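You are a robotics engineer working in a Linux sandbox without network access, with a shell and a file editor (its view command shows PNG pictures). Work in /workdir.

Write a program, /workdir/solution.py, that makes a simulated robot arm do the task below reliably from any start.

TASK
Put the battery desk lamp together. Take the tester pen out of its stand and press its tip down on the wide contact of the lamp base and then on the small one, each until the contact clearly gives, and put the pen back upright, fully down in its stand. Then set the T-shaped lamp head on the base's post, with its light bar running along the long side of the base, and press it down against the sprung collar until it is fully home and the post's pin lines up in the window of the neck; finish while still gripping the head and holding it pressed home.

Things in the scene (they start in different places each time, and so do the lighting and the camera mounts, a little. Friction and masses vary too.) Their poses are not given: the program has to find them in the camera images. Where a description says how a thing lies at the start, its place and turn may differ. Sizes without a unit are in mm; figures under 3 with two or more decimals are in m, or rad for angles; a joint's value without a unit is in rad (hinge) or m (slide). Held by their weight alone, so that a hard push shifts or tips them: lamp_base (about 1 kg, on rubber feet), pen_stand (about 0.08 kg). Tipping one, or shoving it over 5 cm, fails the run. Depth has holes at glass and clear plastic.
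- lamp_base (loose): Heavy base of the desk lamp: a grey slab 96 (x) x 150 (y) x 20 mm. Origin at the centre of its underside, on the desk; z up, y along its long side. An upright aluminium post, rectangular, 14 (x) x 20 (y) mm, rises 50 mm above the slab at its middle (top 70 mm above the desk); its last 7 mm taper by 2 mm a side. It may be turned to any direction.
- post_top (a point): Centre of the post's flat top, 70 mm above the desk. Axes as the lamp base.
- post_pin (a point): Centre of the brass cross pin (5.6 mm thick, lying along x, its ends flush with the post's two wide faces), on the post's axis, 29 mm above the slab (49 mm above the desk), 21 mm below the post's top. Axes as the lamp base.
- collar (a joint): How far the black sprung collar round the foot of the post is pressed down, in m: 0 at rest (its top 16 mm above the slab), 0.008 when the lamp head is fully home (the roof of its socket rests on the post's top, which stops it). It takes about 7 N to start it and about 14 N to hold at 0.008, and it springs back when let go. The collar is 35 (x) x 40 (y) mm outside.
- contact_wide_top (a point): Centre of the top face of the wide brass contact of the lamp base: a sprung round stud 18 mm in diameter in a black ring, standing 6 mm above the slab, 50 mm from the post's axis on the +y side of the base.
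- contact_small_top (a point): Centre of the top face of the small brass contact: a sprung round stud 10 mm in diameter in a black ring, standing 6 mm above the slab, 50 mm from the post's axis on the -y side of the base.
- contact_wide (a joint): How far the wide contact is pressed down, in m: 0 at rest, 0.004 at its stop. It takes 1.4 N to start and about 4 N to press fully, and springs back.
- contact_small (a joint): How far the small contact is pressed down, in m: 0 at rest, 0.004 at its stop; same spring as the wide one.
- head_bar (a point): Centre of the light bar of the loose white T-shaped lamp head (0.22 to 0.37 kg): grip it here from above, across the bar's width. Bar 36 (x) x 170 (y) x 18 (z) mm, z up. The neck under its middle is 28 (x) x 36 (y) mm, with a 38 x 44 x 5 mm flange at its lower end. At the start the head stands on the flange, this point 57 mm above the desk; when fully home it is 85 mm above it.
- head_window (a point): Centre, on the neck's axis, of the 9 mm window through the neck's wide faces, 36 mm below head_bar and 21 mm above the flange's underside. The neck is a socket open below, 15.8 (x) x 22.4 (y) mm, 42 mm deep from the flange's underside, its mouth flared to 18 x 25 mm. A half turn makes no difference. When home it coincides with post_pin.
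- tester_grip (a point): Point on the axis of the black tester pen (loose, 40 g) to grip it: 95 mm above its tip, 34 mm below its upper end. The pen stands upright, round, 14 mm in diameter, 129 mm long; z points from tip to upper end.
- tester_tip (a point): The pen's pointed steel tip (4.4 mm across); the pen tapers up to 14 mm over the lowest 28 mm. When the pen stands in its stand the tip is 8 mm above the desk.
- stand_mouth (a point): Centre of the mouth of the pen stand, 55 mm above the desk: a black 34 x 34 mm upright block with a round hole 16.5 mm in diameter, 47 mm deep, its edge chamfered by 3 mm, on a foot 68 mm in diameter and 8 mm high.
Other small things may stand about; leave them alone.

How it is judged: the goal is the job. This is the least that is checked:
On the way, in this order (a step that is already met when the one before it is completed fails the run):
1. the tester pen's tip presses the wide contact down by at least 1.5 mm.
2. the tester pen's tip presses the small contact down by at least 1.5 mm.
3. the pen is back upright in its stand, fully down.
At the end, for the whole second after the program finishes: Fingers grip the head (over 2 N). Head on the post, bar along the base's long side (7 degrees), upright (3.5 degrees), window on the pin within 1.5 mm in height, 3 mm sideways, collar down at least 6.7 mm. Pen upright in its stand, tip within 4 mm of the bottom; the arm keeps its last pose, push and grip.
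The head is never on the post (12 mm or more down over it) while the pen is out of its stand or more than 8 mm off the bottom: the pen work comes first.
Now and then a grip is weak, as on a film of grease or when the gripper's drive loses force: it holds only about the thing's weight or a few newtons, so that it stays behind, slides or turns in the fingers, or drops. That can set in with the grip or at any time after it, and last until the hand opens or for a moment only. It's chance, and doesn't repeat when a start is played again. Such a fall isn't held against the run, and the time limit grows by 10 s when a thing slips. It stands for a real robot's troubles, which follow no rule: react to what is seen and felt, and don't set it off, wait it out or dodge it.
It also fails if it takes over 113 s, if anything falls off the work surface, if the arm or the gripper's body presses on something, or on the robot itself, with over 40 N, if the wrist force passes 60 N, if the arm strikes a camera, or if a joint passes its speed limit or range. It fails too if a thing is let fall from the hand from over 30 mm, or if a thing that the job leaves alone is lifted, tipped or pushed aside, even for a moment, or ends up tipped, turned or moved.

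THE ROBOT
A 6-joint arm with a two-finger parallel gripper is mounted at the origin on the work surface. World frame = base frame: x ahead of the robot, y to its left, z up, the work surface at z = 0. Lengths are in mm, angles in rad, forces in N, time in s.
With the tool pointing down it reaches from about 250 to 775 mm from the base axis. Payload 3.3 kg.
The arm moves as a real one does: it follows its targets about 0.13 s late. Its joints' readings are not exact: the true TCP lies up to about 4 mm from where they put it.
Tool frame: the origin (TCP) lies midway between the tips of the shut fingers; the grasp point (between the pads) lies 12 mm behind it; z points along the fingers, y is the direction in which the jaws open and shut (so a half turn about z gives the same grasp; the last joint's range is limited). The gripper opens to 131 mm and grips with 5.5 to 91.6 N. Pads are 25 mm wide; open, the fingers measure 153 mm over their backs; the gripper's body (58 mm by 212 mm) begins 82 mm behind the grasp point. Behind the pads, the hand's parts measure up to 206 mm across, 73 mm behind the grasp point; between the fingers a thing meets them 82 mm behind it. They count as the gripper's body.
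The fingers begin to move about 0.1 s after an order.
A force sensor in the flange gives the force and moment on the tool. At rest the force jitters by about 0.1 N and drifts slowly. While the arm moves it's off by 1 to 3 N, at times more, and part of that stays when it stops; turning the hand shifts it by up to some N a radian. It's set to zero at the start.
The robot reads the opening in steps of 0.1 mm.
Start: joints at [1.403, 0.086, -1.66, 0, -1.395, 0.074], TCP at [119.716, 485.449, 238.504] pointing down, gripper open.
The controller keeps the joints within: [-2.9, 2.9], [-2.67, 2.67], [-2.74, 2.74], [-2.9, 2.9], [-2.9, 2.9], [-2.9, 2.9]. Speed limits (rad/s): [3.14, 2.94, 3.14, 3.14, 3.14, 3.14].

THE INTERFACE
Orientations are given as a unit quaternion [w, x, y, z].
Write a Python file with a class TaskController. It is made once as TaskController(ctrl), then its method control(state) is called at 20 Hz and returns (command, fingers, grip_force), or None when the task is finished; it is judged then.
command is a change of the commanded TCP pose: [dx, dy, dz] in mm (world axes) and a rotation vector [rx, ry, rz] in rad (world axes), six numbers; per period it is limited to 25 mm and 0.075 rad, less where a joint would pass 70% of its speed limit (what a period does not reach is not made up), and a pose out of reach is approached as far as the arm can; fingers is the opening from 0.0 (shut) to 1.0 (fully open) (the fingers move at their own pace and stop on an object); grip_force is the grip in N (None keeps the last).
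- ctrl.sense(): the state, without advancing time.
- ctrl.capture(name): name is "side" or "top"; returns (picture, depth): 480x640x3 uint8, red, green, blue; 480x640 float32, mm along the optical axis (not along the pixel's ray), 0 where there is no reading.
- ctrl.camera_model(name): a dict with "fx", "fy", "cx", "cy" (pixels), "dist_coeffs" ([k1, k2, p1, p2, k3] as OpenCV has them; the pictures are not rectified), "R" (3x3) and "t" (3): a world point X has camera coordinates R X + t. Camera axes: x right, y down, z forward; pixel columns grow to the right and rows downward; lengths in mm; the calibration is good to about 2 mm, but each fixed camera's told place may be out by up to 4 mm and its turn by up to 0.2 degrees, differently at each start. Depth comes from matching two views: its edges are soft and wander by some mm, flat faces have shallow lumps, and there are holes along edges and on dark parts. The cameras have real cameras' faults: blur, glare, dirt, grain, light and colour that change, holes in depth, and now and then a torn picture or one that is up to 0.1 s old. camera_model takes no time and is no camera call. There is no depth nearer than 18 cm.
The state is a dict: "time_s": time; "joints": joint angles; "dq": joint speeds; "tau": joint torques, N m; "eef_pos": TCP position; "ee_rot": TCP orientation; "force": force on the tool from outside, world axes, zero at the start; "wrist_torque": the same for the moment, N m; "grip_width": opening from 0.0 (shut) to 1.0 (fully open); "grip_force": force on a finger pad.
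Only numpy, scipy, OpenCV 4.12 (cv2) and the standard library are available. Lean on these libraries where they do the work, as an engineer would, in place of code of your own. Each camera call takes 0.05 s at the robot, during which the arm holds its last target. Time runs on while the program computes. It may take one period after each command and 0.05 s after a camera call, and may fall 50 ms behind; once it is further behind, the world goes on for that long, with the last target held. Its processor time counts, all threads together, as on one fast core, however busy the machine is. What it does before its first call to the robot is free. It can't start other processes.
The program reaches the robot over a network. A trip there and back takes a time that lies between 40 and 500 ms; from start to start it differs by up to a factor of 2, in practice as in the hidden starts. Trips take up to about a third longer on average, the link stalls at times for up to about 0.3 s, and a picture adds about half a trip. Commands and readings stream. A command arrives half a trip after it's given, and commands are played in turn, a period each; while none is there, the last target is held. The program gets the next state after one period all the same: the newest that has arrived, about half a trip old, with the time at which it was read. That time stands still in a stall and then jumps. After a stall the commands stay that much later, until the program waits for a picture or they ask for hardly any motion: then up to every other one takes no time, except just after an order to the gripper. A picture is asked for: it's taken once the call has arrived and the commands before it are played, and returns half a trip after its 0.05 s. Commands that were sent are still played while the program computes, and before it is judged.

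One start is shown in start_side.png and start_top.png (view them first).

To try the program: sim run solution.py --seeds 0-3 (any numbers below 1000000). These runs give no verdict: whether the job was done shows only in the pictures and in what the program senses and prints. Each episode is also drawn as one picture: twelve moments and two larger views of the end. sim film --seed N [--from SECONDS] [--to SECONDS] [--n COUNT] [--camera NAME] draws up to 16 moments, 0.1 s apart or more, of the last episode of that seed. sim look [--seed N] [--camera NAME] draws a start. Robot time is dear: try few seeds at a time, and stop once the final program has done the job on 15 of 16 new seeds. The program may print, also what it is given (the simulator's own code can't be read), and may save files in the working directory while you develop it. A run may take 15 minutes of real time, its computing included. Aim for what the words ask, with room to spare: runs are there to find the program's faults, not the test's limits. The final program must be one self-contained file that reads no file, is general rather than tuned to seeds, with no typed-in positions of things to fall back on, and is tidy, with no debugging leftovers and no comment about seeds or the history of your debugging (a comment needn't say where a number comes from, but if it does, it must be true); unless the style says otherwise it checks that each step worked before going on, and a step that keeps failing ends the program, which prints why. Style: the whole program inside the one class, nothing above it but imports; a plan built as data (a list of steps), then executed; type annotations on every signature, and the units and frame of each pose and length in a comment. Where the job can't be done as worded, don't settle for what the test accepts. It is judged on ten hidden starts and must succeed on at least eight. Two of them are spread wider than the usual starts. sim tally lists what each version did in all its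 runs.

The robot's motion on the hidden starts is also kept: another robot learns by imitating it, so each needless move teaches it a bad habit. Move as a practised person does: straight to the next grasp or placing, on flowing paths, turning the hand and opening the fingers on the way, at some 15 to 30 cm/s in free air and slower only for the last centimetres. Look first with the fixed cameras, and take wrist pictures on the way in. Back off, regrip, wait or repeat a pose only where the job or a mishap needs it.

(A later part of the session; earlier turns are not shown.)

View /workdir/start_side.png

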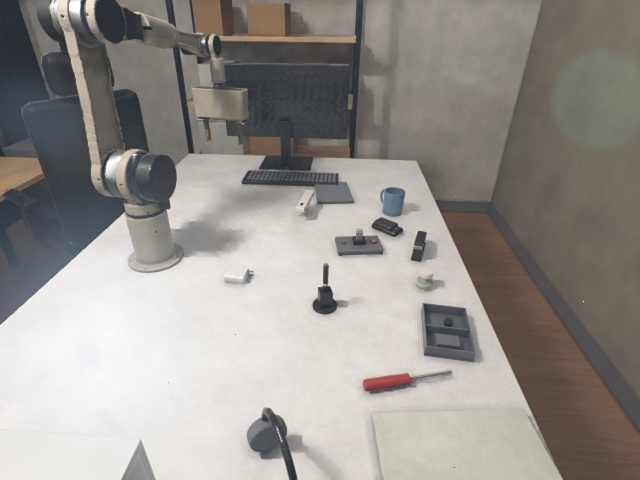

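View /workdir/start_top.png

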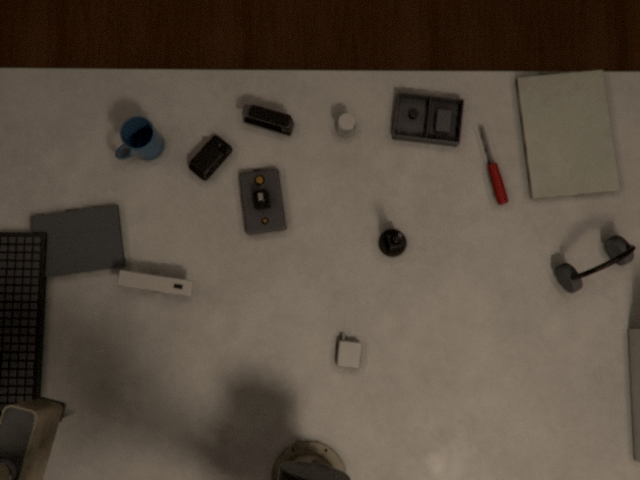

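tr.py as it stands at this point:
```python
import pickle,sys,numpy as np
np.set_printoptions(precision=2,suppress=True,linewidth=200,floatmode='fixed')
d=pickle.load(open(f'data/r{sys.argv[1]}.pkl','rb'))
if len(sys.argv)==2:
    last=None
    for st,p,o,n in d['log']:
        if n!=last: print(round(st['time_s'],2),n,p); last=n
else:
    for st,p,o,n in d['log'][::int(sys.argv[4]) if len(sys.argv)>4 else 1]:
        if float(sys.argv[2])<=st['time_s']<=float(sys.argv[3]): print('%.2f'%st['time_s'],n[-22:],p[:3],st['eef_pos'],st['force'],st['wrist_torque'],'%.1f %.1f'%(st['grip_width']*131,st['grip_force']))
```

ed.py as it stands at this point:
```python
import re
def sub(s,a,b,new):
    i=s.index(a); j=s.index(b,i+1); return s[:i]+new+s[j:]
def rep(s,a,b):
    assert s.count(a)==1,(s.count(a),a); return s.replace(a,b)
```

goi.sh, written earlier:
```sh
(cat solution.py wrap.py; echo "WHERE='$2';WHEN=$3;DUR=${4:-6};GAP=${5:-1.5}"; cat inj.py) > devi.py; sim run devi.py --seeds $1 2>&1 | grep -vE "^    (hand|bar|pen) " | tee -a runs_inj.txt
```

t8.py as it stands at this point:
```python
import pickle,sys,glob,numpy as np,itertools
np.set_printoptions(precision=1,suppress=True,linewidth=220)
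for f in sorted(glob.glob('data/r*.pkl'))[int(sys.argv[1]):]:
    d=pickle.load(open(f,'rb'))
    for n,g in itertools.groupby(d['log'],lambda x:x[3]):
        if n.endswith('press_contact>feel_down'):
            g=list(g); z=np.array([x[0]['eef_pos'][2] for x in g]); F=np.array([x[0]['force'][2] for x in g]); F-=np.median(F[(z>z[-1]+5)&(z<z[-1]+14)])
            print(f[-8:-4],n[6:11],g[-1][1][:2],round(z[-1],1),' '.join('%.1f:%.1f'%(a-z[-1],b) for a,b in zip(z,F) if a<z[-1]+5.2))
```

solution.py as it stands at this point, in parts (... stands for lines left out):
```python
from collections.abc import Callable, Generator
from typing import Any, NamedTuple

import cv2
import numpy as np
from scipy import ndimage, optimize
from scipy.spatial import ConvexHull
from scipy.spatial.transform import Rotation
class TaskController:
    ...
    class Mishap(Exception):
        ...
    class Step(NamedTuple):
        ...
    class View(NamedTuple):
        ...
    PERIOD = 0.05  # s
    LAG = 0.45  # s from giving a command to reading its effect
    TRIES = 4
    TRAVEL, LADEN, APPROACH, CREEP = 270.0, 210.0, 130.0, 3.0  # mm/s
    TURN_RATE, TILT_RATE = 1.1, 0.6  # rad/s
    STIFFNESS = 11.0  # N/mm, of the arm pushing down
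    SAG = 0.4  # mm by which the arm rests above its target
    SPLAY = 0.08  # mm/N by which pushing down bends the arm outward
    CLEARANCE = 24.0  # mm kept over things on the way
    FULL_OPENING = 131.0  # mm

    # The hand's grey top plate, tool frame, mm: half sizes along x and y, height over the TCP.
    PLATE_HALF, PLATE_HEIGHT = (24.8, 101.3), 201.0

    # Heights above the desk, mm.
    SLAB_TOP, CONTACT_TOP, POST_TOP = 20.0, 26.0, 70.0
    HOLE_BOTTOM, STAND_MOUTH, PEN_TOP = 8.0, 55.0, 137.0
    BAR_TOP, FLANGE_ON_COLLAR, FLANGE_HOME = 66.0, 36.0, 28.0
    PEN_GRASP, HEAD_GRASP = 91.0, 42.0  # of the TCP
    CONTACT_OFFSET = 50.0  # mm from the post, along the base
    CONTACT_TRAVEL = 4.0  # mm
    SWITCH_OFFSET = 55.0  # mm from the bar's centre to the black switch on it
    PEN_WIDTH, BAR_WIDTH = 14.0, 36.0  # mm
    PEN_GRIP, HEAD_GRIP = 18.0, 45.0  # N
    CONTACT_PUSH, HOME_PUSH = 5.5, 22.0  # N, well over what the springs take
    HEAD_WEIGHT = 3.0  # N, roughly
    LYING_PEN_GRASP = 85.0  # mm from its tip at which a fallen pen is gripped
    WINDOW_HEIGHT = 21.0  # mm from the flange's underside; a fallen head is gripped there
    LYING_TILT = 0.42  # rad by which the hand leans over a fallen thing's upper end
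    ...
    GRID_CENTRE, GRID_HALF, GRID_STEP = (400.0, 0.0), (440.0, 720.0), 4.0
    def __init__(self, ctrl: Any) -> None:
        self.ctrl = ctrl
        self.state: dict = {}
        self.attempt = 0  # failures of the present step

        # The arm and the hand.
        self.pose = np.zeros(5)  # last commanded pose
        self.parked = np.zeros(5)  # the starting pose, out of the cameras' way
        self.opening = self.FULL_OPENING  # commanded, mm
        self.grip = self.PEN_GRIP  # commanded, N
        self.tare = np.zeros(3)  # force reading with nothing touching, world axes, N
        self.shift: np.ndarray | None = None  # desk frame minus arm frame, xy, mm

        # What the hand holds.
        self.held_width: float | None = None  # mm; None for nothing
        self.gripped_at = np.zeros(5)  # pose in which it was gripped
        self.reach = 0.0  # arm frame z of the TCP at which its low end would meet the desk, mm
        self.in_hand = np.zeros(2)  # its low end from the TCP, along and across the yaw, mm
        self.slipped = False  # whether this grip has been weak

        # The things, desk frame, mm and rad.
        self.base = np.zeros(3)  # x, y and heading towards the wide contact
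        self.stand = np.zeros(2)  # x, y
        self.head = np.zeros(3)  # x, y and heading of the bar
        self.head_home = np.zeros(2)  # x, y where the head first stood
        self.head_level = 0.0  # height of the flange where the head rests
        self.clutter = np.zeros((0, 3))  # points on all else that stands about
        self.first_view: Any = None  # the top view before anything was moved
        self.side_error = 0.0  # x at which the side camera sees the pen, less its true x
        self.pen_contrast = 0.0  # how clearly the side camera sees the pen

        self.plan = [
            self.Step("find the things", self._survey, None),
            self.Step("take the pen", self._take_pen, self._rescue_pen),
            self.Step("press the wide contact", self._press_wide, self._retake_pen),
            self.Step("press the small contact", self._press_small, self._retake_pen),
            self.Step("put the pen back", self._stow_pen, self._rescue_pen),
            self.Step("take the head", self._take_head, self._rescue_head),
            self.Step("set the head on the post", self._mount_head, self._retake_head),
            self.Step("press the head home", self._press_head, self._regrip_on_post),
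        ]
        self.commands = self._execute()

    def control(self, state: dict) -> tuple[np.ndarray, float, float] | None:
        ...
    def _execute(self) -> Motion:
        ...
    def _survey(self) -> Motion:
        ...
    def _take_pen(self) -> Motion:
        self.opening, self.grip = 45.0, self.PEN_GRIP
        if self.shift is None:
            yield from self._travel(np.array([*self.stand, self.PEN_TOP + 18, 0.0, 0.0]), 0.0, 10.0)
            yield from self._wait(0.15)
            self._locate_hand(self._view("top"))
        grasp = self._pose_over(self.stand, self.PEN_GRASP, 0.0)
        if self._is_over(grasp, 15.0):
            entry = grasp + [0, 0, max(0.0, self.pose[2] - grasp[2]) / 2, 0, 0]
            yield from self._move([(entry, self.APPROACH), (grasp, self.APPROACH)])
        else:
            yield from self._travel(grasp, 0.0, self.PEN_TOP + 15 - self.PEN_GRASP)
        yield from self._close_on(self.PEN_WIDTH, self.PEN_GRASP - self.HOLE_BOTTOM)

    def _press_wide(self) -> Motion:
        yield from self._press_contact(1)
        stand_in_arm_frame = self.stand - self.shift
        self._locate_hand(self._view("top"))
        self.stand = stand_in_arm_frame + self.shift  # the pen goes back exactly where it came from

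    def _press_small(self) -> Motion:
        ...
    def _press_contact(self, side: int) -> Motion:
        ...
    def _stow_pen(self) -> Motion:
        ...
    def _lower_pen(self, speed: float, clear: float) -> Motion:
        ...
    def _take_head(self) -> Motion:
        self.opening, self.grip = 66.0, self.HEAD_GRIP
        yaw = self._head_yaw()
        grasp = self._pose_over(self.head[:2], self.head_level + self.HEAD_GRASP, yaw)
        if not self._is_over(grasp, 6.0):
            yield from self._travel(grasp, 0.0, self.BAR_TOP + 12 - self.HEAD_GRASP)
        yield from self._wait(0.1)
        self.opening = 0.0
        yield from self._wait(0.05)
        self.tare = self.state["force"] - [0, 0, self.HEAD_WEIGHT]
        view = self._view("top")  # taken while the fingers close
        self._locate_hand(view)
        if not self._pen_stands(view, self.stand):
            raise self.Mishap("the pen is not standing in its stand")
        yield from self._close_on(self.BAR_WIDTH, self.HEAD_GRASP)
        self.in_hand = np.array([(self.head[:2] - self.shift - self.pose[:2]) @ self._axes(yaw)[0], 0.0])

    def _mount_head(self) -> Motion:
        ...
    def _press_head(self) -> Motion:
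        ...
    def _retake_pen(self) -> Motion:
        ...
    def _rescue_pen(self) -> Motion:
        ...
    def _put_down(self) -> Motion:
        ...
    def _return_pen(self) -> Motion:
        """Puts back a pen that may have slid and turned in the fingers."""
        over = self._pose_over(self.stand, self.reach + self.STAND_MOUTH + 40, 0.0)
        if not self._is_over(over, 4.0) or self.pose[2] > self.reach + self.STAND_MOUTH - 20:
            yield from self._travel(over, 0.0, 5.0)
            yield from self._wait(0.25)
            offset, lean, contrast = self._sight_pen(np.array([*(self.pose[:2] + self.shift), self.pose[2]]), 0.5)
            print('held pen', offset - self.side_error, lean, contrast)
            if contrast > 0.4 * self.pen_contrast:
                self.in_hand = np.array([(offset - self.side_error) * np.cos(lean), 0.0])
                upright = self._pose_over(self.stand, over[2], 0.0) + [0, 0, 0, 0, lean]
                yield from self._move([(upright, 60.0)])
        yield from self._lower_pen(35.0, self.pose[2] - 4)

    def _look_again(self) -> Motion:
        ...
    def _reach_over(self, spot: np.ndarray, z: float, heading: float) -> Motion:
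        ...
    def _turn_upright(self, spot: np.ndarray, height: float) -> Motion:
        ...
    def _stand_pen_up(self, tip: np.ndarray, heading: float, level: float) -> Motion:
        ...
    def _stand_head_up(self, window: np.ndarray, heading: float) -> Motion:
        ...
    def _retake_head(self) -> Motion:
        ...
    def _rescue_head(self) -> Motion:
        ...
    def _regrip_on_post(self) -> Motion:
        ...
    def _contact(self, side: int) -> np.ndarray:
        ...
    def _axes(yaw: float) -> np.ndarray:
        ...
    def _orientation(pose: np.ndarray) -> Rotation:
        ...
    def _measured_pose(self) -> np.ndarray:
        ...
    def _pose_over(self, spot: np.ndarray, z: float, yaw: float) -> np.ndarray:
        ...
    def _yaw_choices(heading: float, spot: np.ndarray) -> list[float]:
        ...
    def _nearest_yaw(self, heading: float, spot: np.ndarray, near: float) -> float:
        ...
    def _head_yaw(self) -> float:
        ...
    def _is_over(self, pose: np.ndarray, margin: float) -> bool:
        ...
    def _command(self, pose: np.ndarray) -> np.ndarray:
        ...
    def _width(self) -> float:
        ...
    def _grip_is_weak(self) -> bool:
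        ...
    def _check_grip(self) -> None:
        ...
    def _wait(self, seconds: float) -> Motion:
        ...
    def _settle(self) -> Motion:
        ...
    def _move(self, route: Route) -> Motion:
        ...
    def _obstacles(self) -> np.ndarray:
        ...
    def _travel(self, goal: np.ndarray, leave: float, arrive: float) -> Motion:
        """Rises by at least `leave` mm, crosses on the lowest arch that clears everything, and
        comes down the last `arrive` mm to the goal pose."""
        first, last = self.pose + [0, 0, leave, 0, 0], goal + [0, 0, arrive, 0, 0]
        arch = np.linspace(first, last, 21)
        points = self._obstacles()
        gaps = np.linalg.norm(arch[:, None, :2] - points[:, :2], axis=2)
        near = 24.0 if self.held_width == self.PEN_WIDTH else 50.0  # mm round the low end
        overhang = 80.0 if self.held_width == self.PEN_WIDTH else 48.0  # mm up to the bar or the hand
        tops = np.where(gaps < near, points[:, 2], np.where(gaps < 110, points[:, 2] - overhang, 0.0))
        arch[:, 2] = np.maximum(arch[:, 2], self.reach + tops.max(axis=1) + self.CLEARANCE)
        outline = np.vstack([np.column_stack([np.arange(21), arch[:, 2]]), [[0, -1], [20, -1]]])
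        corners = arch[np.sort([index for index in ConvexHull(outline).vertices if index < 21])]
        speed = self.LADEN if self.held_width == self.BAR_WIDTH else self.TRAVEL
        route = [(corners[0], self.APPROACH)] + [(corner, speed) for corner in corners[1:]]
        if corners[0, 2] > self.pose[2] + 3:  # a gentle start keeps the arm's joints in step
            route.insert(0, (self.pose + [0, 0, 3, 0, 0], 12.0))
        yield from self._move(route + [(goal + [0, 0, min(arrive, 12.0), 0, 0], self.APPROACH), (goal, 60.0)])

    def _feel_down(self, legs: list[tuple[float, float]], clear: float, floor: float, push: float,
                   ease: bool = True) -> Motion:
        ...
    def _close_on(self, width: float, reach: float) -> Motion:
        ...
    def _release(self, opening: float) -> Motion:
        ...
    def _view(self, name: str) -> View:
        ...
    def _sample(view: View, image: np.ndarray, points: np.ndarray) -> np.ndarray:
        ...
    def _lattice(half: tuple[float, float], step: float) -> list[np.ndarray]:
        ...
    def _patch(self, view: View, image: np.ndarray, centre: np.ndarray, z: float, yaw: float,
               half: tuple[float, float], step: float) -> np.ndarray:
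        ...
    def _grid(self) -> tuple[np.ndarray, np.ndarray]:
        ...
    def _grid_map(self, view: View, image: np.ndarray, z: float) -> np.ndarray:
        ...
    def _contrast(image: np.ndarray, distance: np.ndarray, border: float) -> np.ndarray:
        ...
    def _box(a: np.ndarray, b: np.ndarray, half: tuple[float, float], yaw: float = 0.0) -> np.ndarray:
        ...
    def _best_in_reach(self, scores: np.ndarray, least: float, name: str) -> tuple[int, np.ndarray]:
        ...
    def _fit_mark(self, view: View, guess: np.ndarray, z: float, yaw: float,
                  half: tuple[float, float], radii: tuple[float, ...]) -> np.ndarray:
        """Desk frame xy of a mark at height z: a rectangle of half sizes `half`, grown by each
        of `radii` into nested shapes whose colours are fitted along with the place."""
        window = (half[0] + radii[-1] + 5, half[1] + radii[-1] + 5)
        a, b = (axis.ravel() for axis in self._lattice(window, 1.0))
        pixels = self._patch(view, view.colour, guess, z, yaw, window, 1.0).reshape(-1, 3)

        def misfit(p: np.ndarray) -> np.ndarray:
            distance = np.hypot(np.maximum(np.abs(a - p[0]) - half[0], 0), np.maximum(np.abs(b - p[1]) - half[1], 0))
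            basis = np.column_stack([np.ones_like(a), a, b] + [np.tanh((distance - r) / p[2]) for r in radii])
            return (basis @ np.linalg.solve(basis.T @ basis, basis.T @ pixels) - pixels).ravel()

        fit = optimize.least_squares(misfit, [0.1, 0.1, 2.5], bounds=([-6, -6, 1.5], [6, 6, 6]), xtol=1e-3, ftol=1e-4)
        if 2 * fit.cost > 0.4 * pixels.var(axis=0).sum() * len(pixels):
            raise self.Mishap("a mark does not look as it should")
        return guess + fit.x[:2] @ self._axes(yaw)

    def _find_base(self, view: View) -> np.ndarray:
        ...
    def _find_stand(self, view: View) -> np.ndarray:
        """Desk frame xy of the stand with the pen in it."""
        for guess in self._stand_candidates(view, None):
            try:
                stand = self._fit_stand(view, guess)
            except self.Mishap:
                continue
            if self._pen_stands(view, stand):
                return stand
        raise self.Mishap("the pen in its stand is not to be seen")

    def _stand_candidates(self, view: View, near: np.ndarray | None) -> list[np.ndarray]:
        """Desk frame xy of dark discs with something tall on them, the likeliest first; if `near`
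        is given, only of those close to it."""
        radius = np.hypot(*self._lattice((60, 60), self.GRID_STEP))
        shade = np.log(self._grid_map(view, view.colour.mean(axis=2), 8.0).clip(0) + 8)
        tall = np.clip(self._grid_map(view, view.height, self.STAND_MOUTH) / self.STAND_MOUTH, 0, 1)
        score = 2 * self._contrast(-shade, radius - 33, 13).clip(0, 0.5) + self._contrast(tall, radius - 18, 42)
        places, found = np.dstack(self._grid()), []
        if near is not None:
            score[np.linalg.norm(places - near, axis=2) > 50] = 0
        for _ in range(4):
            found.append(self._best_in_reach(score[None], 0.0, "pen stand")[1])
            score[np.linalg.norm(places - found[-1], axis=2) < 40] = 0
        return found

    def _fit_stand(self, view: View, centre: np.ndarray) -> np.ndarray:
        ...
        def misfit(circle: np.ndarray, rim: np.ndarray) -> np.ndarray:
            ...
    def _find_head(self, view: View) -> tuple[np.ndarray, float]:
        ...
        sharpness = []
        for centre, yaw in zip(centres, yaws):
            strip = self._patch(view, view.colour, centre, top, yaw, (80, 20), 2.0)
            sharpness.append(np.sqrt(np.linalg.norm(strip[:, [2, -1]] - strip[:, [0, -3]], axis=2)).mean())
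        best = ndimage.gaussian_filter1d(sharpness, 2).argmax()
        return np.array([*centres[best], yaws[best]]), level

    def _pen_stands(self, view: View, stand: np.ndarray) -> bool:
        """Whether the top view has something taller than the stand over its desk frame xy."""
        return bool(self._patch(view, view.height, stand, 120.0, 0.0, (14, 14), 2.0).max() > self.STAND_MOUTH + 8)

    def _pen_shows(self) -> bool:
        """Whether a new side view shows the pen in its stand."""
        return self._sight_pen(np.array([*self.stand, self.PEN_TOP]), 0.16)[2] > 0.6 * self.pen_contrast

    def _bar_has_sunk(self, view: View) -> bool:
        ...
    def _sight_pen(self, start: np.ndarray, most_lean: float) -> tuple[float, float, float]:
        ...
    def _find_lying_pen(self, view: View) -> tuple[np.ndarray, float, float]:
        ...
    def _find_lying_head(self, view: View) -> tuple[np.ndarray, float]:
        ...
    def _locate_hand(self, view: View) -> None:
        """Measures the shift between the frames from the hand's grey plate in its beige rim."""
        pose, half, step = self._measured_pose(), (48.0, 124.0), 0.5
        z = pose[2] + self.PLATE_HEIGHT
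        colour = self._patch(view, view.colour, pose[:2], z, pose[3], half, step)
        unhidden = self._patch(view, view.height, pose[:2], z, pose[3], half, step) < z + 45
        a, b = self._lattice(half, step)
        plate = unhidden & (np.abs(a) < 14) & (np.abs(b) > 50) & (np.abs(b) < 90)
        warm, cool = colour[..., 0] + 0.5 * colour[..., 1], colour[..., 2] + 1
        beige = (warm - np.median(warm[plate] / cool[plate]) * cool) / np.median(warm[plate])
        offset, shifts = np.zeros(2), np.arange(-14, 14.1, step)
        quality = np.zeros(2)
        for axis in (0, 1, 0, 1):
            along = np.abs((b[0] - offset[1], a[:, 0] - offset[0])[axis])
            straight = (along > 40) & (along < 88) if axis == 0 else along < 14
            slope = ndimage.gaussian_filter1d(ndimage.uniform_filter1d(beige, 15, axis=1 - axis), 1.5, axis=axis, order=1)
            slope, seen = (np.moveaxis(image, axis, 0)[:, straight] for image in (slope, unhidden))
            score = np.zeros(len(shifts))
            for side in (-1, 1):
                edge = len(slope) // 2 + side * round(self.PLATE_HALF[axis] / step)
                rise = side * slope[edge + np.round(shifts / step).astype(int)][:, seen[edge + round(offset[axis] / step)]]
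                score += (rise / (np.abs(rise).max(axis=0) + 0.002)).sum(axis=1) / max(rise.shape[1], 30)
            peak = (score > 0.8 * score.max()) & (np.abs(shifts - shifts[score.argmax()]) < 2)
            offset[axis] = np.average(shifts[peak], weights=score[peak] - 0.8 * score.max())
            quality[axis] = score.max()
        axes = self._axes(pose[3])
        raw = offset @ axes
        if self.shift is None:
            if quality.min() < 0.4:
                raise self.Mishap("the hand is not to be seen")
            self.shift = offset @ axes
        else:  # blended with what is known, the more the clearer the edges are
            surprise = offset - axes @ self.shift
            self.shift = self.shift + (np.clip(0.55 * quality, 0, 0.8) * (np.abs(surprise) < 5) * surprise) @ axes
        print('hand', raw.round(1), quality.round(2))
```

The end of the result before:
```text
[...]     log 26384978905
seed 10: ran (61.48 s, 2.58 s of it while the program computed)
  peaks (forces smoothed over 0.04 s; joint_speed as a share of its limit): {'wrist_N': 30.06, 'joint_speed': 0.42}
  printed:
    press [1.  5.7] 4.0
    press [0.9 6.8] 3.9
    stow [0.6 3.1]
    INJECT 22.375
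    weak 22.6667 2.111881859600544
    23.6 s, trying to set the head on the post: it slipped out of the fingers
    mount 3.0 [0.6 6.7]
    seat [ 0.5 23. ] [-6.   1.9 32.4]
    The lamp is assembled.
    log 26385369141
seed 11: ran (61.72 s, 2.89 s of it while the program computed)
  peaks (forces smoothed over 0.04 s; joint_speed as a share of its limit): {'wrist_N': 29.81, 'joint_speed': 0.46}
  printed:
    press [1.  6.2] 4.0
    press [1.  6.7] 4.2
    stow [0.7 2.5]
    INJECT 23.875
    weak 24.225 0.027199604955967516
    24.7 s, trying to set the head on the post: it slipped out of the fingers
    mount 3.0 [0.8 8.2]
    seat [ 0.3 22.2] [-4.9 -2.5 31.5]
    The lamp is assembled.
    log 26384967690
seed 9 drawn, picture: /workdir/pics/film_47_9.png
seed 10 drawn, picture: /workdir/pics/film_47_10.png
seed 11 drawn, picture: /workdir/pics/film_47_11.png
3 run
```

```bash
cd /workdir; sim film --seed 10 --from 31 --to 54 --n 16; python3 tr.py 26385369141 | cut -c1-150 | sed -n 14,50p; python3 tr.py 26385369141 29 48 8 | cut -c1-130
```

View /workdir/pics/film_47_10.png

```text
picture: /workdir/pics/part_1_10.png
20.9 take_head>close_on [ 522.50 -246.99   42.00    0.14    0.00]
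21.32 mount_head>travel>move [ 522.50 -246.99   42.02    0.14    0.00]
22.98 mount_head>wait [ 577.68 -116.12  134.00   -0.63    0.00]
23.12 mount_head>move [ 577.68 -116.11  133.95   -0.63    0.00]
23.64 retake_head>rescue_head>settle>wait [ 577.69 -116.09  133.88   -0.63    0.00]
24.19 retake_head>rescue_head>release [ 577.69 -116.09  133.88   -0.63    0.00]
24.49 retake_head>rescue_head>look_again>travel>move [ 577.48 -115.81  133.93   -0.63    0.00]
27.69 retake_head>rescue_head>look_again>settle>wait [119.63 485.24 238.06   1.33   0.00]
28.23 retake_head>rescue_head>look_again>stand_head_up>reach_over>travel>move [119.81 484.94 238.00   1.33   0.00]
34.23 retake_head>rescue_head>look_again>stand_head_up>reach_over>settle>wait [ 512.38 -206.45   42.00    1.13   -0.42]
34.78 retake_head>rescue_head>look_again>stand_head_up>feel_down [ 512.38 -206.45   41.40    1.13   -0.42]
37.48 retake_head>rescue_head>look_again>stand_head_up>close_on [ 512.38 -206.45   12.85    1.13   -0.42]
37.98 retake_head>rescue_head>look_again>stand_head_up>turn_upright>travel>move [ 512.38 -206.45   12.87    1.13   -0.42]
44.38 retake_head>rescue_head>look_again>stand_head_up>turn_upright>settle>wait [ 522.21 -247.39   31.00   -2.01    1.15]
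44.93 retake_head>rescue_head>look_again>stand_head_up>turn_upright>move [ 522.21 -247.39   31.00   -2.01    1.15]
45.33 retake_head>rescue_head>look_again>stand_head_up>feel_down [ 522.21 -247.39   30.60   -2.01    1.15]
47.33 retake_head>rescue_head>look_again>stand_head_up>release [ 522.21 -247.39   17.75   -2.01    1.15]
47.68 retake_head>rescue_head>look_again>stand_head_up>wait [ 522.21 -247.39   17.75   -2.01    1.15]
47.88 retake_head>rescue_head>look_again>stand_head_up>move [ 522.17 -247.46   17.79   -2.01    1.15]
49.28 retake_head>take_head>travel>move [ 494.95 -305.16   46.39   -2.01    1.15]
52.52 retake_head>take_head>wait [ 522.21 -247.39   42.00   -0.44    0.00]
52.67 retake_head>take_head>close_on [ 522.21 -247.39   42.00   -0.44    0.00]
53.15 mount_head>travel>move [ 522.21 -247.39   42.02   -0.44    0.00]
54.8 mount_head>wait [ 577.37 -115.64  134.00   -0.64    0.00]
54.95 mount_head>move [ 577.37 -115.64  133.92   -0.64    0.00]
55.97 mount_head>feel_down [ 577.40 -115.52  115.00   -0.64    0.00]
58.67 press_head>feel_down [ 577.30 -115.43   70.30   -0.64    0.00]
59.52 press_head>wait [ 576.40 -115.06   68.48   -0.64    0.00]
59.97  [ 576.40 -115.06   68.48   -0.64    0.00]
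30.73 reach_over>travel>move [149.12 433.30 226.94] [119.65 485.38 238.43] [0.15 0.52 0.44] [ 0.07 -0.00 -0.01] 60.2 0.0
31.13 reach_over>travel>move [201.55 340.97 207.18] [153.98 422.39 224.62] [ 0.80  2.40 -1.10] [-0.04 -0.00  0.01] 58.0 0.0
31.52 reach_over>travel>move [253.98 248.64 187.42] [205.50 332.28 205.85] [-0.95 -1.54  0.40] [-0.12  0.02  0.00] 58.0 0.0
31.89 reach_over>travel>move [306.40 156.31 167.65] [253.69 248.14 187.89] [ 0.52  0.24 -0.13] [-0.19  0.04 -0.01] 58.0 0.0
32.33 reach_over>travel>move [358.83  63.98 147.89] [306.93 156.73 170.04] [ 1.03 -0.41 -0.85] [-0.23  0.08 -0.01] 58.0 0.0
32.68 reach_over>travel>move [411.26 -28.35 128.12] [350.10  76.16 150.19] [ 0.59  1.29 -0.41] [-0.32  0.10 -0.00] 58.0 0.0
33.13 reach_over>travel>move [ 463.68 -120.68  108.36] [403.13 -15.48 131.03] [-2.28  2.04  0.59] [-0.36  0.15  0.02] 58.0 0.0
33.52 reach_over>travel>move [ 509.70 -201.73   84.66] [ 456.86 -105.97  111.91] [-0.06  1.45  0.25] [-0.44  0.19  0.02] 58.0 0.0
33.93 reach_over>travel>move [ 512.38 -206.45   45.84] [ 506.81 -193.11   88.63] [1.75 0.03 0.19] [-0.63  0.11 -0.04] 58.0 0.0
34.33 reach_over>settle>wait [ 512.38 -206.45   42.00] [ 513.78 -205.82   51.02] [0.13 1.05 0.35] [-0.52  0.23  0.02] 58.0 0.0
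34.73 reach_over>settle>wait [ 512.38 -206.45   42.00] [ 512.79 -206.32   43.11] [ 0.42  0.62 -0.05] [-0.49  0.22  0.02] 58.0 0.0
35.13 tand_head_up>feel_down [ 512.38 -206.45   37.20] [ 512.56 -206.30   42.23] [0.19 0.73 0.56] [-0.49  0.20  0.02] 58.0 0.0
35.53 tand_head_up>feel_down [ 512.38 -206.45   32.40] [ 512.43 -206.23   37.46] [-0.07  1.37  0.34] [-0.52  0.21  0.02] 58.0 0.0
35.92 tand_head_up>feel_down [ 512.38 -206.45   27.60] [ 512.46 -206.25   32.81] [0.09 0.49 0.17] [-0.52  0.23  0.02] 58.0 0.0
36.33 tand_head_up>feel_down [ 512.38 -206.45   22.80] [ 512.46 -206.23   27.92] [0.16 0.92 0.82] [-0.52  0.21  0.01] 58.0 0.0
36.73 tand_head_up>feel_down [ 512.38 -206.45   18.00] [ 512.46 -206.23   23.12] [0.47 0.84 0.88] [-0.52  0.22  0.03] 58.0 0.0
37.12 tand_head_up>feel_down [ 512.38 -206.45   13.20] [ 512.45 -206.23   18.40] [0.14 0.68 0.56] [-0.51  0.23  0.03] 58.0 0.0
37.53 stand_head_up>close_on [ 512.38 -206.45   12.85] [ 512.41 -206.21   13.73] [0.53 1.06 0.51] [-0.51  0.22  0.04] 58.0 0.0
37.93 stand_head_up>close_on [ 512.38 -206.45   12.85] [ 512.54 -206.31   13.38] [-2.08  1.00  2.33] [-0.37  0.75  0.59] 36.5 26.1
38.33 rn_upright>travel>move [ 512.38 -206.45   18.08] [ 512.62 -206.34   13.39] [-0.29  0.47  3.00] [-0.45  0.16 -0.03] 36.1 65.9
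38.73 rn_upright>travel>move [ 512.38 -206.45   64.60] [ 511.45 -204.89   16.14] [ 0.36  1.34 -4.98] [-0.67  0.33  0.03] 36.1 66.0
39.13 rn_upright>travel>move [ 512.38 -206.45  116.60] [ 512.31 -206.54   66.47] [ 0.39  0.29 -3.25] [-0.68  0.29  0.00] 36.1 66.0
39.52 rn_upright>travel>move [ 512.54 -207.09  160.10] [ 512.20 -206.98  117.24] [-0.40  0.17 -2.20] [-0.66  0.31  0.01] 36.1 66.0
39.93 rn_upright>travel>move [ 513.51 -211.14  157.83] [ 513.41 -208.66  162.22] [-0.70  1.88 -2.42] [-0.55  0.31  0.06] 36.1 66.0
40.33 rn_upright>travel>move [ 514.52 -215.36  153.30] [ 513.56 -211.73  161.62] [ 1.12  1.83 -3.19] [-0.30  0.27  0.03] 36.1 66.0
40.73 rn_upright>travel>move [ 515.54 -219.59  148.78] [ 514.56 -215.65  158.08] [ 0.85  2.64 -2.26] [-0.06  0.09  0.01] 36.1 66.0
41.13 rn_upright>travel>move [ 516.55 -223.81  144.26] [ 516.11 -219.80  153.56] [ 1.41  1.51 -3.21] [-0.01 -0.22  0.00] 36.1 66.0
41.53 rn_upright>travel>move [ 517.56 -228.03  139.73] [ 518.33 -222.84  149.26] [ 1.38  2.52 -2.66] [-0.13 -0.50 -0.02] 36.1 66.0
41.93 rn_upright>travel>move [ 518.58 -232.26  135.21] [ 519.55 -226.98  144.37] [ 2.75  1.36 -2.29] [-0.46 -0.67  0.00] 36.1 66.0
42.33 rn_upright>travel>move [ 519.59 -236.48  130.68] [ 520.50 -231.23  139.35] [ 2.99  1.69 -3.29] [-0.89 -0.62 -0.01] 36.1 66.0
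42.73 rn_upright>travel>move [ 520.60 -240.70  126.16] [ 521.29 -235.62  134.18] [ 3.84  1.82 -2.89] [-1.29 -0.38  0.02] 36.1 66.0
43.13 rn_upright>travel>move [ 521.62 -244.92  121.64] [ 521.34 -240.09  128.92] [ 3.67  0.98 -2.86] [-1.62  0.03 -0.02] 36.1 66.0
43.53 rn_upright>travel>move [ 522.21 -247.38   97.28] [ 521.96 -243.87  123.61] [ 4.96  0.65 -1.90] [-1.69  0.58 -0.01] 36.1 66.0
43.93 rn_upright>travel>move [ 522.21 -247.39   47.06] [ 523.28 -247.75  100.79] [ 5.50  0.07 -0.80] [-1.56  0.89 -0.03] 36.1 66.0
44.33 rn_upright>travel>move [ 522.21 -247.39   31.00] [ 521.67 -245.68   46.35] [ 4.42 -1.72 -2.08] [-1.67  0.96 -0.02] 36.1 66.0
44.73 rn_upright>settle>wait [ 522.21 -247.39   31.00] [ 522.73 -247.12   32.21] [ 5.06 -0.26 -1.48] [-1.64  0.98 -0.02] 36.1 66.0
45.13 d_up>turn_upright>move [ 522.21 -247.39   31.00] [ 522.39 -247.18   31.62] [ 5.39  0.16 -2.08] [-1.64  0.97 -0.02] 36.1 66.0
45.53 tand_head_up>feel_down [ 522.21 -247.39   29.00] [ 522.28 -247.13   31.45] [ 5.11 -0.29 -1.97] [-1.64  0.95 -0.01] 36.1 66.0
45.93 tand_head_up>feel_down [ 522.21 -247.39   25.80] [ 522.37 -247.19   29.33] [ 5.12 -0.28 -1.71] [-1.63  0.93 -0.01] 36.1 66.0
46.33 tand_head_up>feel_down [ 522.21 -247.39   22.60] [ 522.26 -247.17   26.12] [ 5.22 -0.64 -1.51] [-1.62  0.95 -0.01] 36.1 66.0
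46.73 tand_head_up>feel_down [ 522.21 -247.39   19.40] [ 522.30 -247.19   22.98] [ 5.57 -0.59 -1.56] [-1.64  0.96 -0.01] 36.1 66.0
47.13 tand_head_up>feel_down [ 522.21 -247.39   17.00] [ 522.22 -247.18   19.73] [ 4.96 -0.31 -2.23] [-1.62  0.94 -0.02] 36.1 66.0
47.53 >stand_head_up>release [ 522.21 -247.39   17.75] [ 522.38 -247.31   18.51] [ 2.83  0.94 10.37] [0.94 0.30 0.44] 36.1 65.7
47.93 ain>stand_head_up>move [ 522.01 -247.80   17.96] [ 522.41 -247.41   18.34] [ 4.71 -0.23  1.41] [-1.06  0.71 -0.01] 57.9 0.0
```

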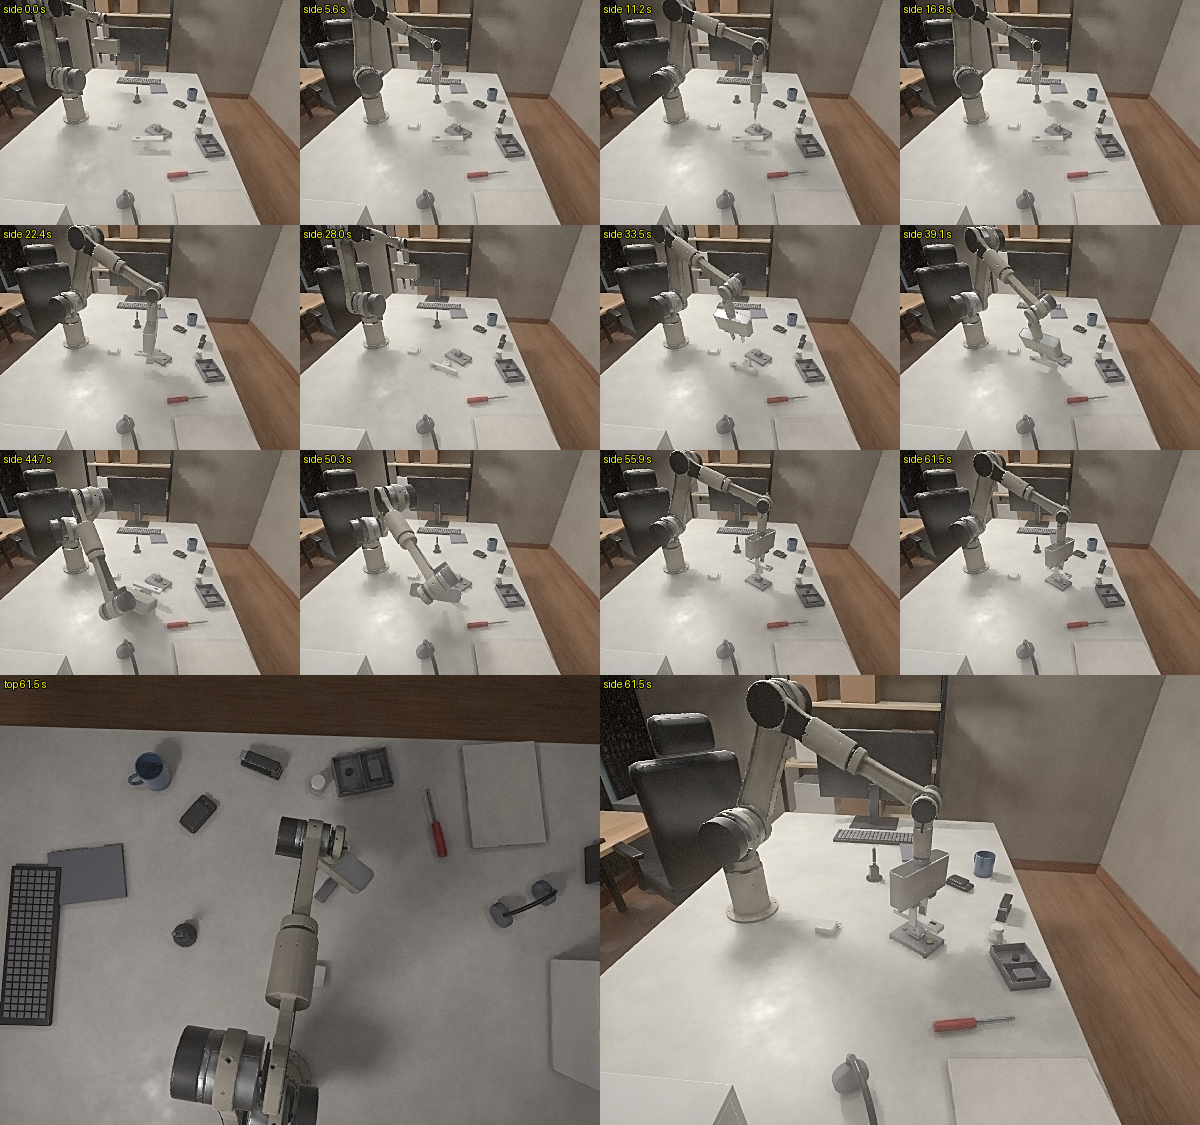

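```bash
cd /workdir; cat > p6.py <<'E'
from ed import *
s=open('solution.py').read()
s=rep(s,"""        self.shift: np.ndarray | None = None  # desk frame minus arm frame, xy, mm
""","""        self.shift = np.zeros(2)  # desk frame minus arm frame, xy, mm
        self.shift_doubt = 64.0 * np.eye(2)  # its covariance, mm^2
""")
s=rep(s,"if self.shift is None:\n            yield from self._travel","if np.trace(self.shift_doubt) > 20:\n            yield from self._travel")
s=sub(s,"        axes = self._axes(pose[3])\n        raw","    def _pen_stands" if False else "        print('hand'",'''        raw = offset @ self._axes(pose[3])
        self.shift_doubt += 2.0 * np.eye(2)  # the shift varies a little over the desk
        for direction, measured, clearness in zip(self._axes(pose[3]), offset, quality):
            spread = direction @ self.shift_doubt @ direction + 1.2 / max(clearness, 0.01) ** 2
            surprise = measured - direction @ self.shift
            if clearness > 0.35 and surprise ** 2 < 9 * spread:  # Kalman update, one axis at a time
                gain = self.shift_doubt @ direction / spread
                self.shift = self.shift + gain * surprise
                self.shift_doubt -= np.outer(gain, gain) * spread
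''')
s=rep(s,"""        if not self._pen_stands(view, self.stand):
            raise self.Mishap("the pen is not standing in its stand")
        yield from self._close_on""","""        if not (self._pen_stands(view, self.stand) or self._pen_shows()):
            raise self.Mishap("the pen is not standing in its stand")
        yield from self._close_on""")
s=sub(s,"        for guess in self._stand_candidates(view, None)","    def _stand_candidates",'''        discs = []
        for guess in self._stand_candidates(view, None):
            with suppress(self.Mishap):
                discs.append(self._fit_stand(view, guess))
                if self._pen_stands(view, discs[-1]):
                    return discs[-1]
        if not discs:
            raise self.Mishap("the pen stand is not to be seen")
        return discs[0]  # the depth may have a hole where the black pen is

''')
s=rep(s,"from typing","from contextlib import suppress\nfrom typing")
s=rep(s,"> 0.6 * self.pen_contrast","> max(0.25, 0.6 * self.pen_contrast)")
s=rep(s,"contrast > 0.4 * self.pen_contrast","contrast > max(0.2, 0.4 * self.pen_contrast)")
s=rep(s,"> 0.4 * pixels","> 0.5 * pixels")
open('solution.py','w').write(s)
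E
python3 p6.py; cat > t15.py <<'E'
import pickle,glob,numpy as np,sys
np.set_printoptions(precision=2,suppress=True,linewidth=200)
from solution import TaskController as T
class C:
    def __init__(s,m): s.m=m
    def capture(s,n): return s.cur
    def sense(s): return {}
    def camera_model(s,n): return s.m[n]
for f in sorted(glob.glob('data/r*.pkl'))[:20]:
    d=pickle.load(open(f,'rb')); c=C(d['m']); t=T(c); o=[]
    for s in d['shots']:
        if s['name']!='top': continue
        c.cur=(s['im'],s['dep']); v=t._view('top')
        if not o: p=t._find_stand(v); o=[p]; continue
        try: o.append(t._fit_stand(v,p)-p)
        except T.Mishap: pass
    print(f[-8:-4],*o)
d=pickle.load(open('data/r25161534826.pkl','rb'))
i=next(i for i,x in enumerate(d['log']) if x[3].startswith('press_wide'))
for st,p,o,n in d['log'][i:i+20]: print(round(st['time_s'],2),p[:3],st['eef_pos']-d['log'][i][0]['eef_pos'],st['dq']*100,st['tau'])
E
python3 t15.py
```

```text
1275 [587.24 149.34] [-0.12  0.12] [0.05 0.  ]
1400 [443.45 314.11] [-2.18 -2.48] [-1.11 -1.47] [-1.29 -1.34]
1456 [542.92 209.26] [-0.25  0.1 ] [-1.98 -1.92] [-1.48 -1.31] [-1.52 -1.33]
8972 [511.47 292.88] [-0.08  0.01] [-2.47 -1.  ] [-1.43 -0.5 ] [-1.44 -0.35] [-1.46 -0.43]
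8709 [542.92 209.26] [-0.18  0.17] [-1.62 -1.05] [-1.47 -0.89]
9609 [443.45 314.11] [-2.31 -2.07] [-0.92 -1.12] [-1.05 -1.06]
0739 [511.47 292.88] [ 0.25 -0.24] [-2.53 -0.78] [-1.49 -0.1 ] [-1.65 -0.08]
9392 [587.24 149.34] [-0.05 -0.06] [-2.68  0.02] [-1.29  0.56] [-1.33  0.6 ]
1076 [565.87 291.51] [ 0.63 -0.14] [-1.08 -1.07] [-1.   -1.21] [-0.91 -1.03]
4846 [ 483.85 -190.59] [-2.62  0.82] [-1.24  0.14] [ 0.06 -0.06] [ 0.1  -0.05] [ 0.13 -0.06]
6456 [ 392.51 -230.86] [-2.73  1.91] [-1.41  1.06] [-1.5   1.12]
4644 [485.   171.13] [ 1.14 -0.19] [-2.89 -1.6 ] [-1.61 -0.83] [-1.45 -0.83]
2724 [390.81 275.74] [-2.25 -0.77] [-1.02  0.78] [-0.97  0.63]
5472 [ 516.34 -253.7 ] [-2.78  1.57] [-1.45  1.1 ] [-1.2   1.12]
4826 [ 408.41 -345.41] [-2.48  2.01] [-1.27  0.95] [-1.35  1.09]
1546 [ 357.24 -215.58] [-2.63  2.09] [-1.06  1.02] [-1.01  0.94]
9564 [593.15 214.37] [-0.09 -0.22] [-2.43  0.54] [-1.02  1.07] [-1.04  1.09]
7123 [590.45 297.19] [-0.5  -0.13] [-1.74  0.7 ] [-1.75  0.69] [-1.52  0.85]
2124 [ 461.22 -226.54] [-3.11  1.14] [-1.4   0.59] [-1.38  0.59]
3070 [ 434.25 -395.2 ] [-2.33  2.68] [-0.9   1.43] [-0.89  1.5 ]
6.47 [ 404.06 -349.89   91.02] [0. 0. 0.] [ 0.06 -0.    0.02 -0.02 -0.1   0.02] [ -6.47 -18.6   10.26   0.35   1.97  -0.35]
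6.52 [ 404.06 -349.89   91.09] [-0.    0.01 -0.01] [-0.04 -0.03 -0.02 -0.07  0.1  -0.07] [ -6.45 -18.63  10.01   0.33   1.99  -0.36]
6.57 [ 404.06 -349.89   91.26] [-0.05  0.04 -0.04] [-0.01 -0.07 -0.4  -0.1   0.07  0.  ] [ -6.42 -18.63  10.47   0.34   2.01  -0.36]
6.62 [ 404.06 -349.89   91.56] [-0.1   0.05 -0.08] [-0.   -0.01  0.15 -0.03 -0.09  0.04] [ -6.4  -18.63  10.15   0.32   2.01  -0.37]
6.67 [ 404.06 -349.89   91.99] [-0.11  0.1  -0.12] [ 0.12  0.2   0.02 -0.01 -0.08  0.04] [ -6.38 -18.68   9.93   0.31   2.    -0.38]
6.72 [ 404.06 -349.89   92.67] [-0.11  0.06 -0.1 ] [-0.03  0.01  0.05  0.06 -0.11  0.01] [ -6.35 -18.92   9.85   0.3    1.97  -0.37]
6.77 [ 404.06 -349.89   93.95] [-0.11  0.07 -0.1 ] [ 0.12 -0.03 -0.09 -0.07  0.1  -0.04] [ -6.33 -19.53   9.88   0.29   1.88  -0.38]
6.82 [ 404.06 -349.89   96.23] [-0.11  0.08 -0.1 ] [ 0.02 -0.04 -0.01 -0.03  0.02 -0.01] [ -6.31 -20.67  10.13   0.29   1.67  -0.39]
6.87 [ 404.06 -349.89   99.78] [-0.1   0.08 -0.1 ] [ 0.02 -0.04  0.   -0.11 -0.05  0.03] [ -6.28 -22.63  10.66   0.27   1.3   -0.38]
6.92 [ 404.06 -349.89  104.6 ] [-0.11  0.07 -0.09] [ 0.06  0.03 -0.03 -0.01 -0.1  -0.03] [ -6.26 -25.86  11.66   0.26   0.64  -0.39]
6.97 [ 404.06 -349.89  110.4 ] [-0.11  0.07 -0.11] [ 0.04  0.05 -0.06  0.02  0.03  0.07] [ -6.24 -31.63  13.56   0.25  -0.49  -0.39]
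7.02 [ 404.06 -349.89  116.75] [-0.11  0.08 -0.09] [-0.03 -0.05  0.08 -0.01 -0.46  0.02] [ -6.22 -41.63  17.07   0.25  -2.42  -0.4 ]
7.07 [ 404.06 -349.89  123.25] [-0.78  0.59  0.14] [ -0.02  -2.26   0.05  -0.09 -10.35   0.09] [ -6.19 -49.27  22.98   0.24  -2.74  -0.4 ]
7.12 [ 404.06 -349.89  129.75] [-2.19  1.67  1.42] [ -0.09  -6.17   2.47   0.11 -16.44  -0.03] [ -6.17 -52.38  28.61   0.22  -2.32  -0.4 ]
7.17 [ 404.06 -349.89  136.25] [-2.99  2.25  4.66] [  0.06 -10.09   7.66   0.15 -19.6    0.  ] [ -6.14 -51.93  29.67   0.21  -2.18  -0.4 ]
7.22 [ 404.11 -349.7   142.66] [-2.82  2.12  9.91] [ -0.11 -13.15  12.23   0.09 -22.13  -0.06] [ -6.11 -49.06  28.23   0.19  -2.23  -0.4 ]
7.26 [ 404.37 -348.72  148.67] [-2.2   1.67 15.42] [ -0.03 -14.88  14.51  -0.09 -24.2   -0.12] [ -6.1  -45.88  26.61   0.18  -2.25  -0.39]
7.31 [ 405.09 -346.01  153.79] [-1.35  1.04 22.7 ] [ -0.12 -15.48  15.53  -0.01 -26.04  -0.01] [ -6.08 -42.34  25.11   0.15  -2.25  -0.39]
7.37 [ 406.49 -340.8   157.56] [-0.6   0.45 31.32] [ -0.03 -14.89  15.28  -0.09 -26.76   0.07] [ -6.   -39.72  24.44   0.13  -2.22  -0.39]
7.42 [ 408.63 -332.78  159.7 ] [-0.21  0.19 38.45] [  0.04 -13.88  14.94   0.02 -26.88  -0.05] [ -5.2  -39.08  24.31   0.11  -2.16  -0.35]
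```

```bash
cd /workdir; cat > p7.py <<'E'
from ed import *
s=open('solution.py').read()
s=sub(s,"        if corners[0, 2] > self.pose[2] + 3","        yield from self._move(route +","""        if corners[0, 2] > self.pose[2] + 10:  # the elbow starts late, so a lift is aimed a little outward
            outward = self.pose[:2] / np.linalg.norm(self.pose[:2])
            route.insert(0, (self.pose + [*(self.LIFT_LEAD * outward), 3, 0, 0], 25.0))
""")
s=rep(s,"    CLEARANCE =","    LIFT_LEAD = 2.2  # mm\n    CLEARANCE =")
open('solution.py','w').write(s)
E
python3 p7.py; bash goi.sh 16-16 "mount_head>move" 3 6 0.6;  bash goi.sh 17-17 press_head 4 8 0.0; cat > t16.py <<'E'
import pickle,glob,numpy as np,sys
np.set_printoptions(precision=1,suppress=True,linewidth=200)
for f in sorted(glob.glob('data/r*.pkl'))[-int(sys.argv[1]):]:
    d=pickle.load(open(f,'rb'))
    i=next(i for i,x in enumerate(d['log']) if x[3].startswith('press_wide')); p=d['log'][i][0]['eef_pos']; u=p[:2]/np.linalg.norm(p[:2])
    print(' '.join('%.0f:%.1f'%(x[0]['eef_pos'][2]-p[2],(x[0]['eef_pos']-p)[:2]@u) for x in d['log'][i+6:i+22]))
E
python3 t16.py 2
```

```text
seed 16: ran (39.05 s, 1.21 s of it while the program computed)
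  peaks (forces smoothed over 0.04 s; joint_speed as a share of its limit): {'wrist_N': 31.44, 'joint_speed': 0.21}
  printed:
    press [0.8 5.7] 4.0
    press [0.7 5.6] 3.8
    stow [0.6 6. ]
    weak 21.2 25.278030931949615
    21.4 s, trying to set the head on the post: the grip went weak
    INJECT 26.9167
    weak 27.2167 0.0
    27.6 s, trying to set the head on the post: it slipped out of the fingers
    Something hides the base; its last known place is kept.
    seat [ 0.6 32.8] [-6.9  0.4 33.6]
    The lamp is assembled.
    log 26591044672
seed 16 drawn, picture: /workdir/pics/film_48_16.png
1 run
seed 17: stopped at 123.01 s: out of time (123.01 s, 0.85 s of it while the program computed)
  peaks (forces smoothed over 0.04 s; joint_speed as a share of its limit): {'wrist_N': 15.25, 'joint_speed': 0.31}
  printed:
    press [-2.1  2.3] 7.4
    12.3 s, trying to press the wide contact: the pen met no stop
    held pen 0.5 0.010000000000000453 0.785351
    stow [-3.  -0.1]
    press [0.5 5.7] 3.9
    press [0.4 6. ] 4.0
    stow [0.1 3.1]
    mount 3.0 [0.7 6.7]
    INJECT 44.7
    weak 45.2 4.980653375387192
    46.0 s, trying to press the head home: the bar slid in the fingers
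seed 17 drawn, picture: /workdir/pics/film_49_17.png
1 run
-0:0.0 -0:0.0 -0:0.0 -0:0.0 -0:0.0 -0:0.0 -0:-0.0 0:-0.9 2:-2.9 5:-3.7 10:-3.3 17:-2.4 24:-1.3 30:-0.7 39:-0.1 45:0.0
-0:-0.1 -0:-0.1 -0:-0.1 -0:-0.1 -0:-0.1 0:-0.3 2:-0.9 4:-1.1 9:-0.9 15:-0.5 22:-0.1 30:0.3 37:0.6 45:0.6 51:0.2 57:-0.8
```

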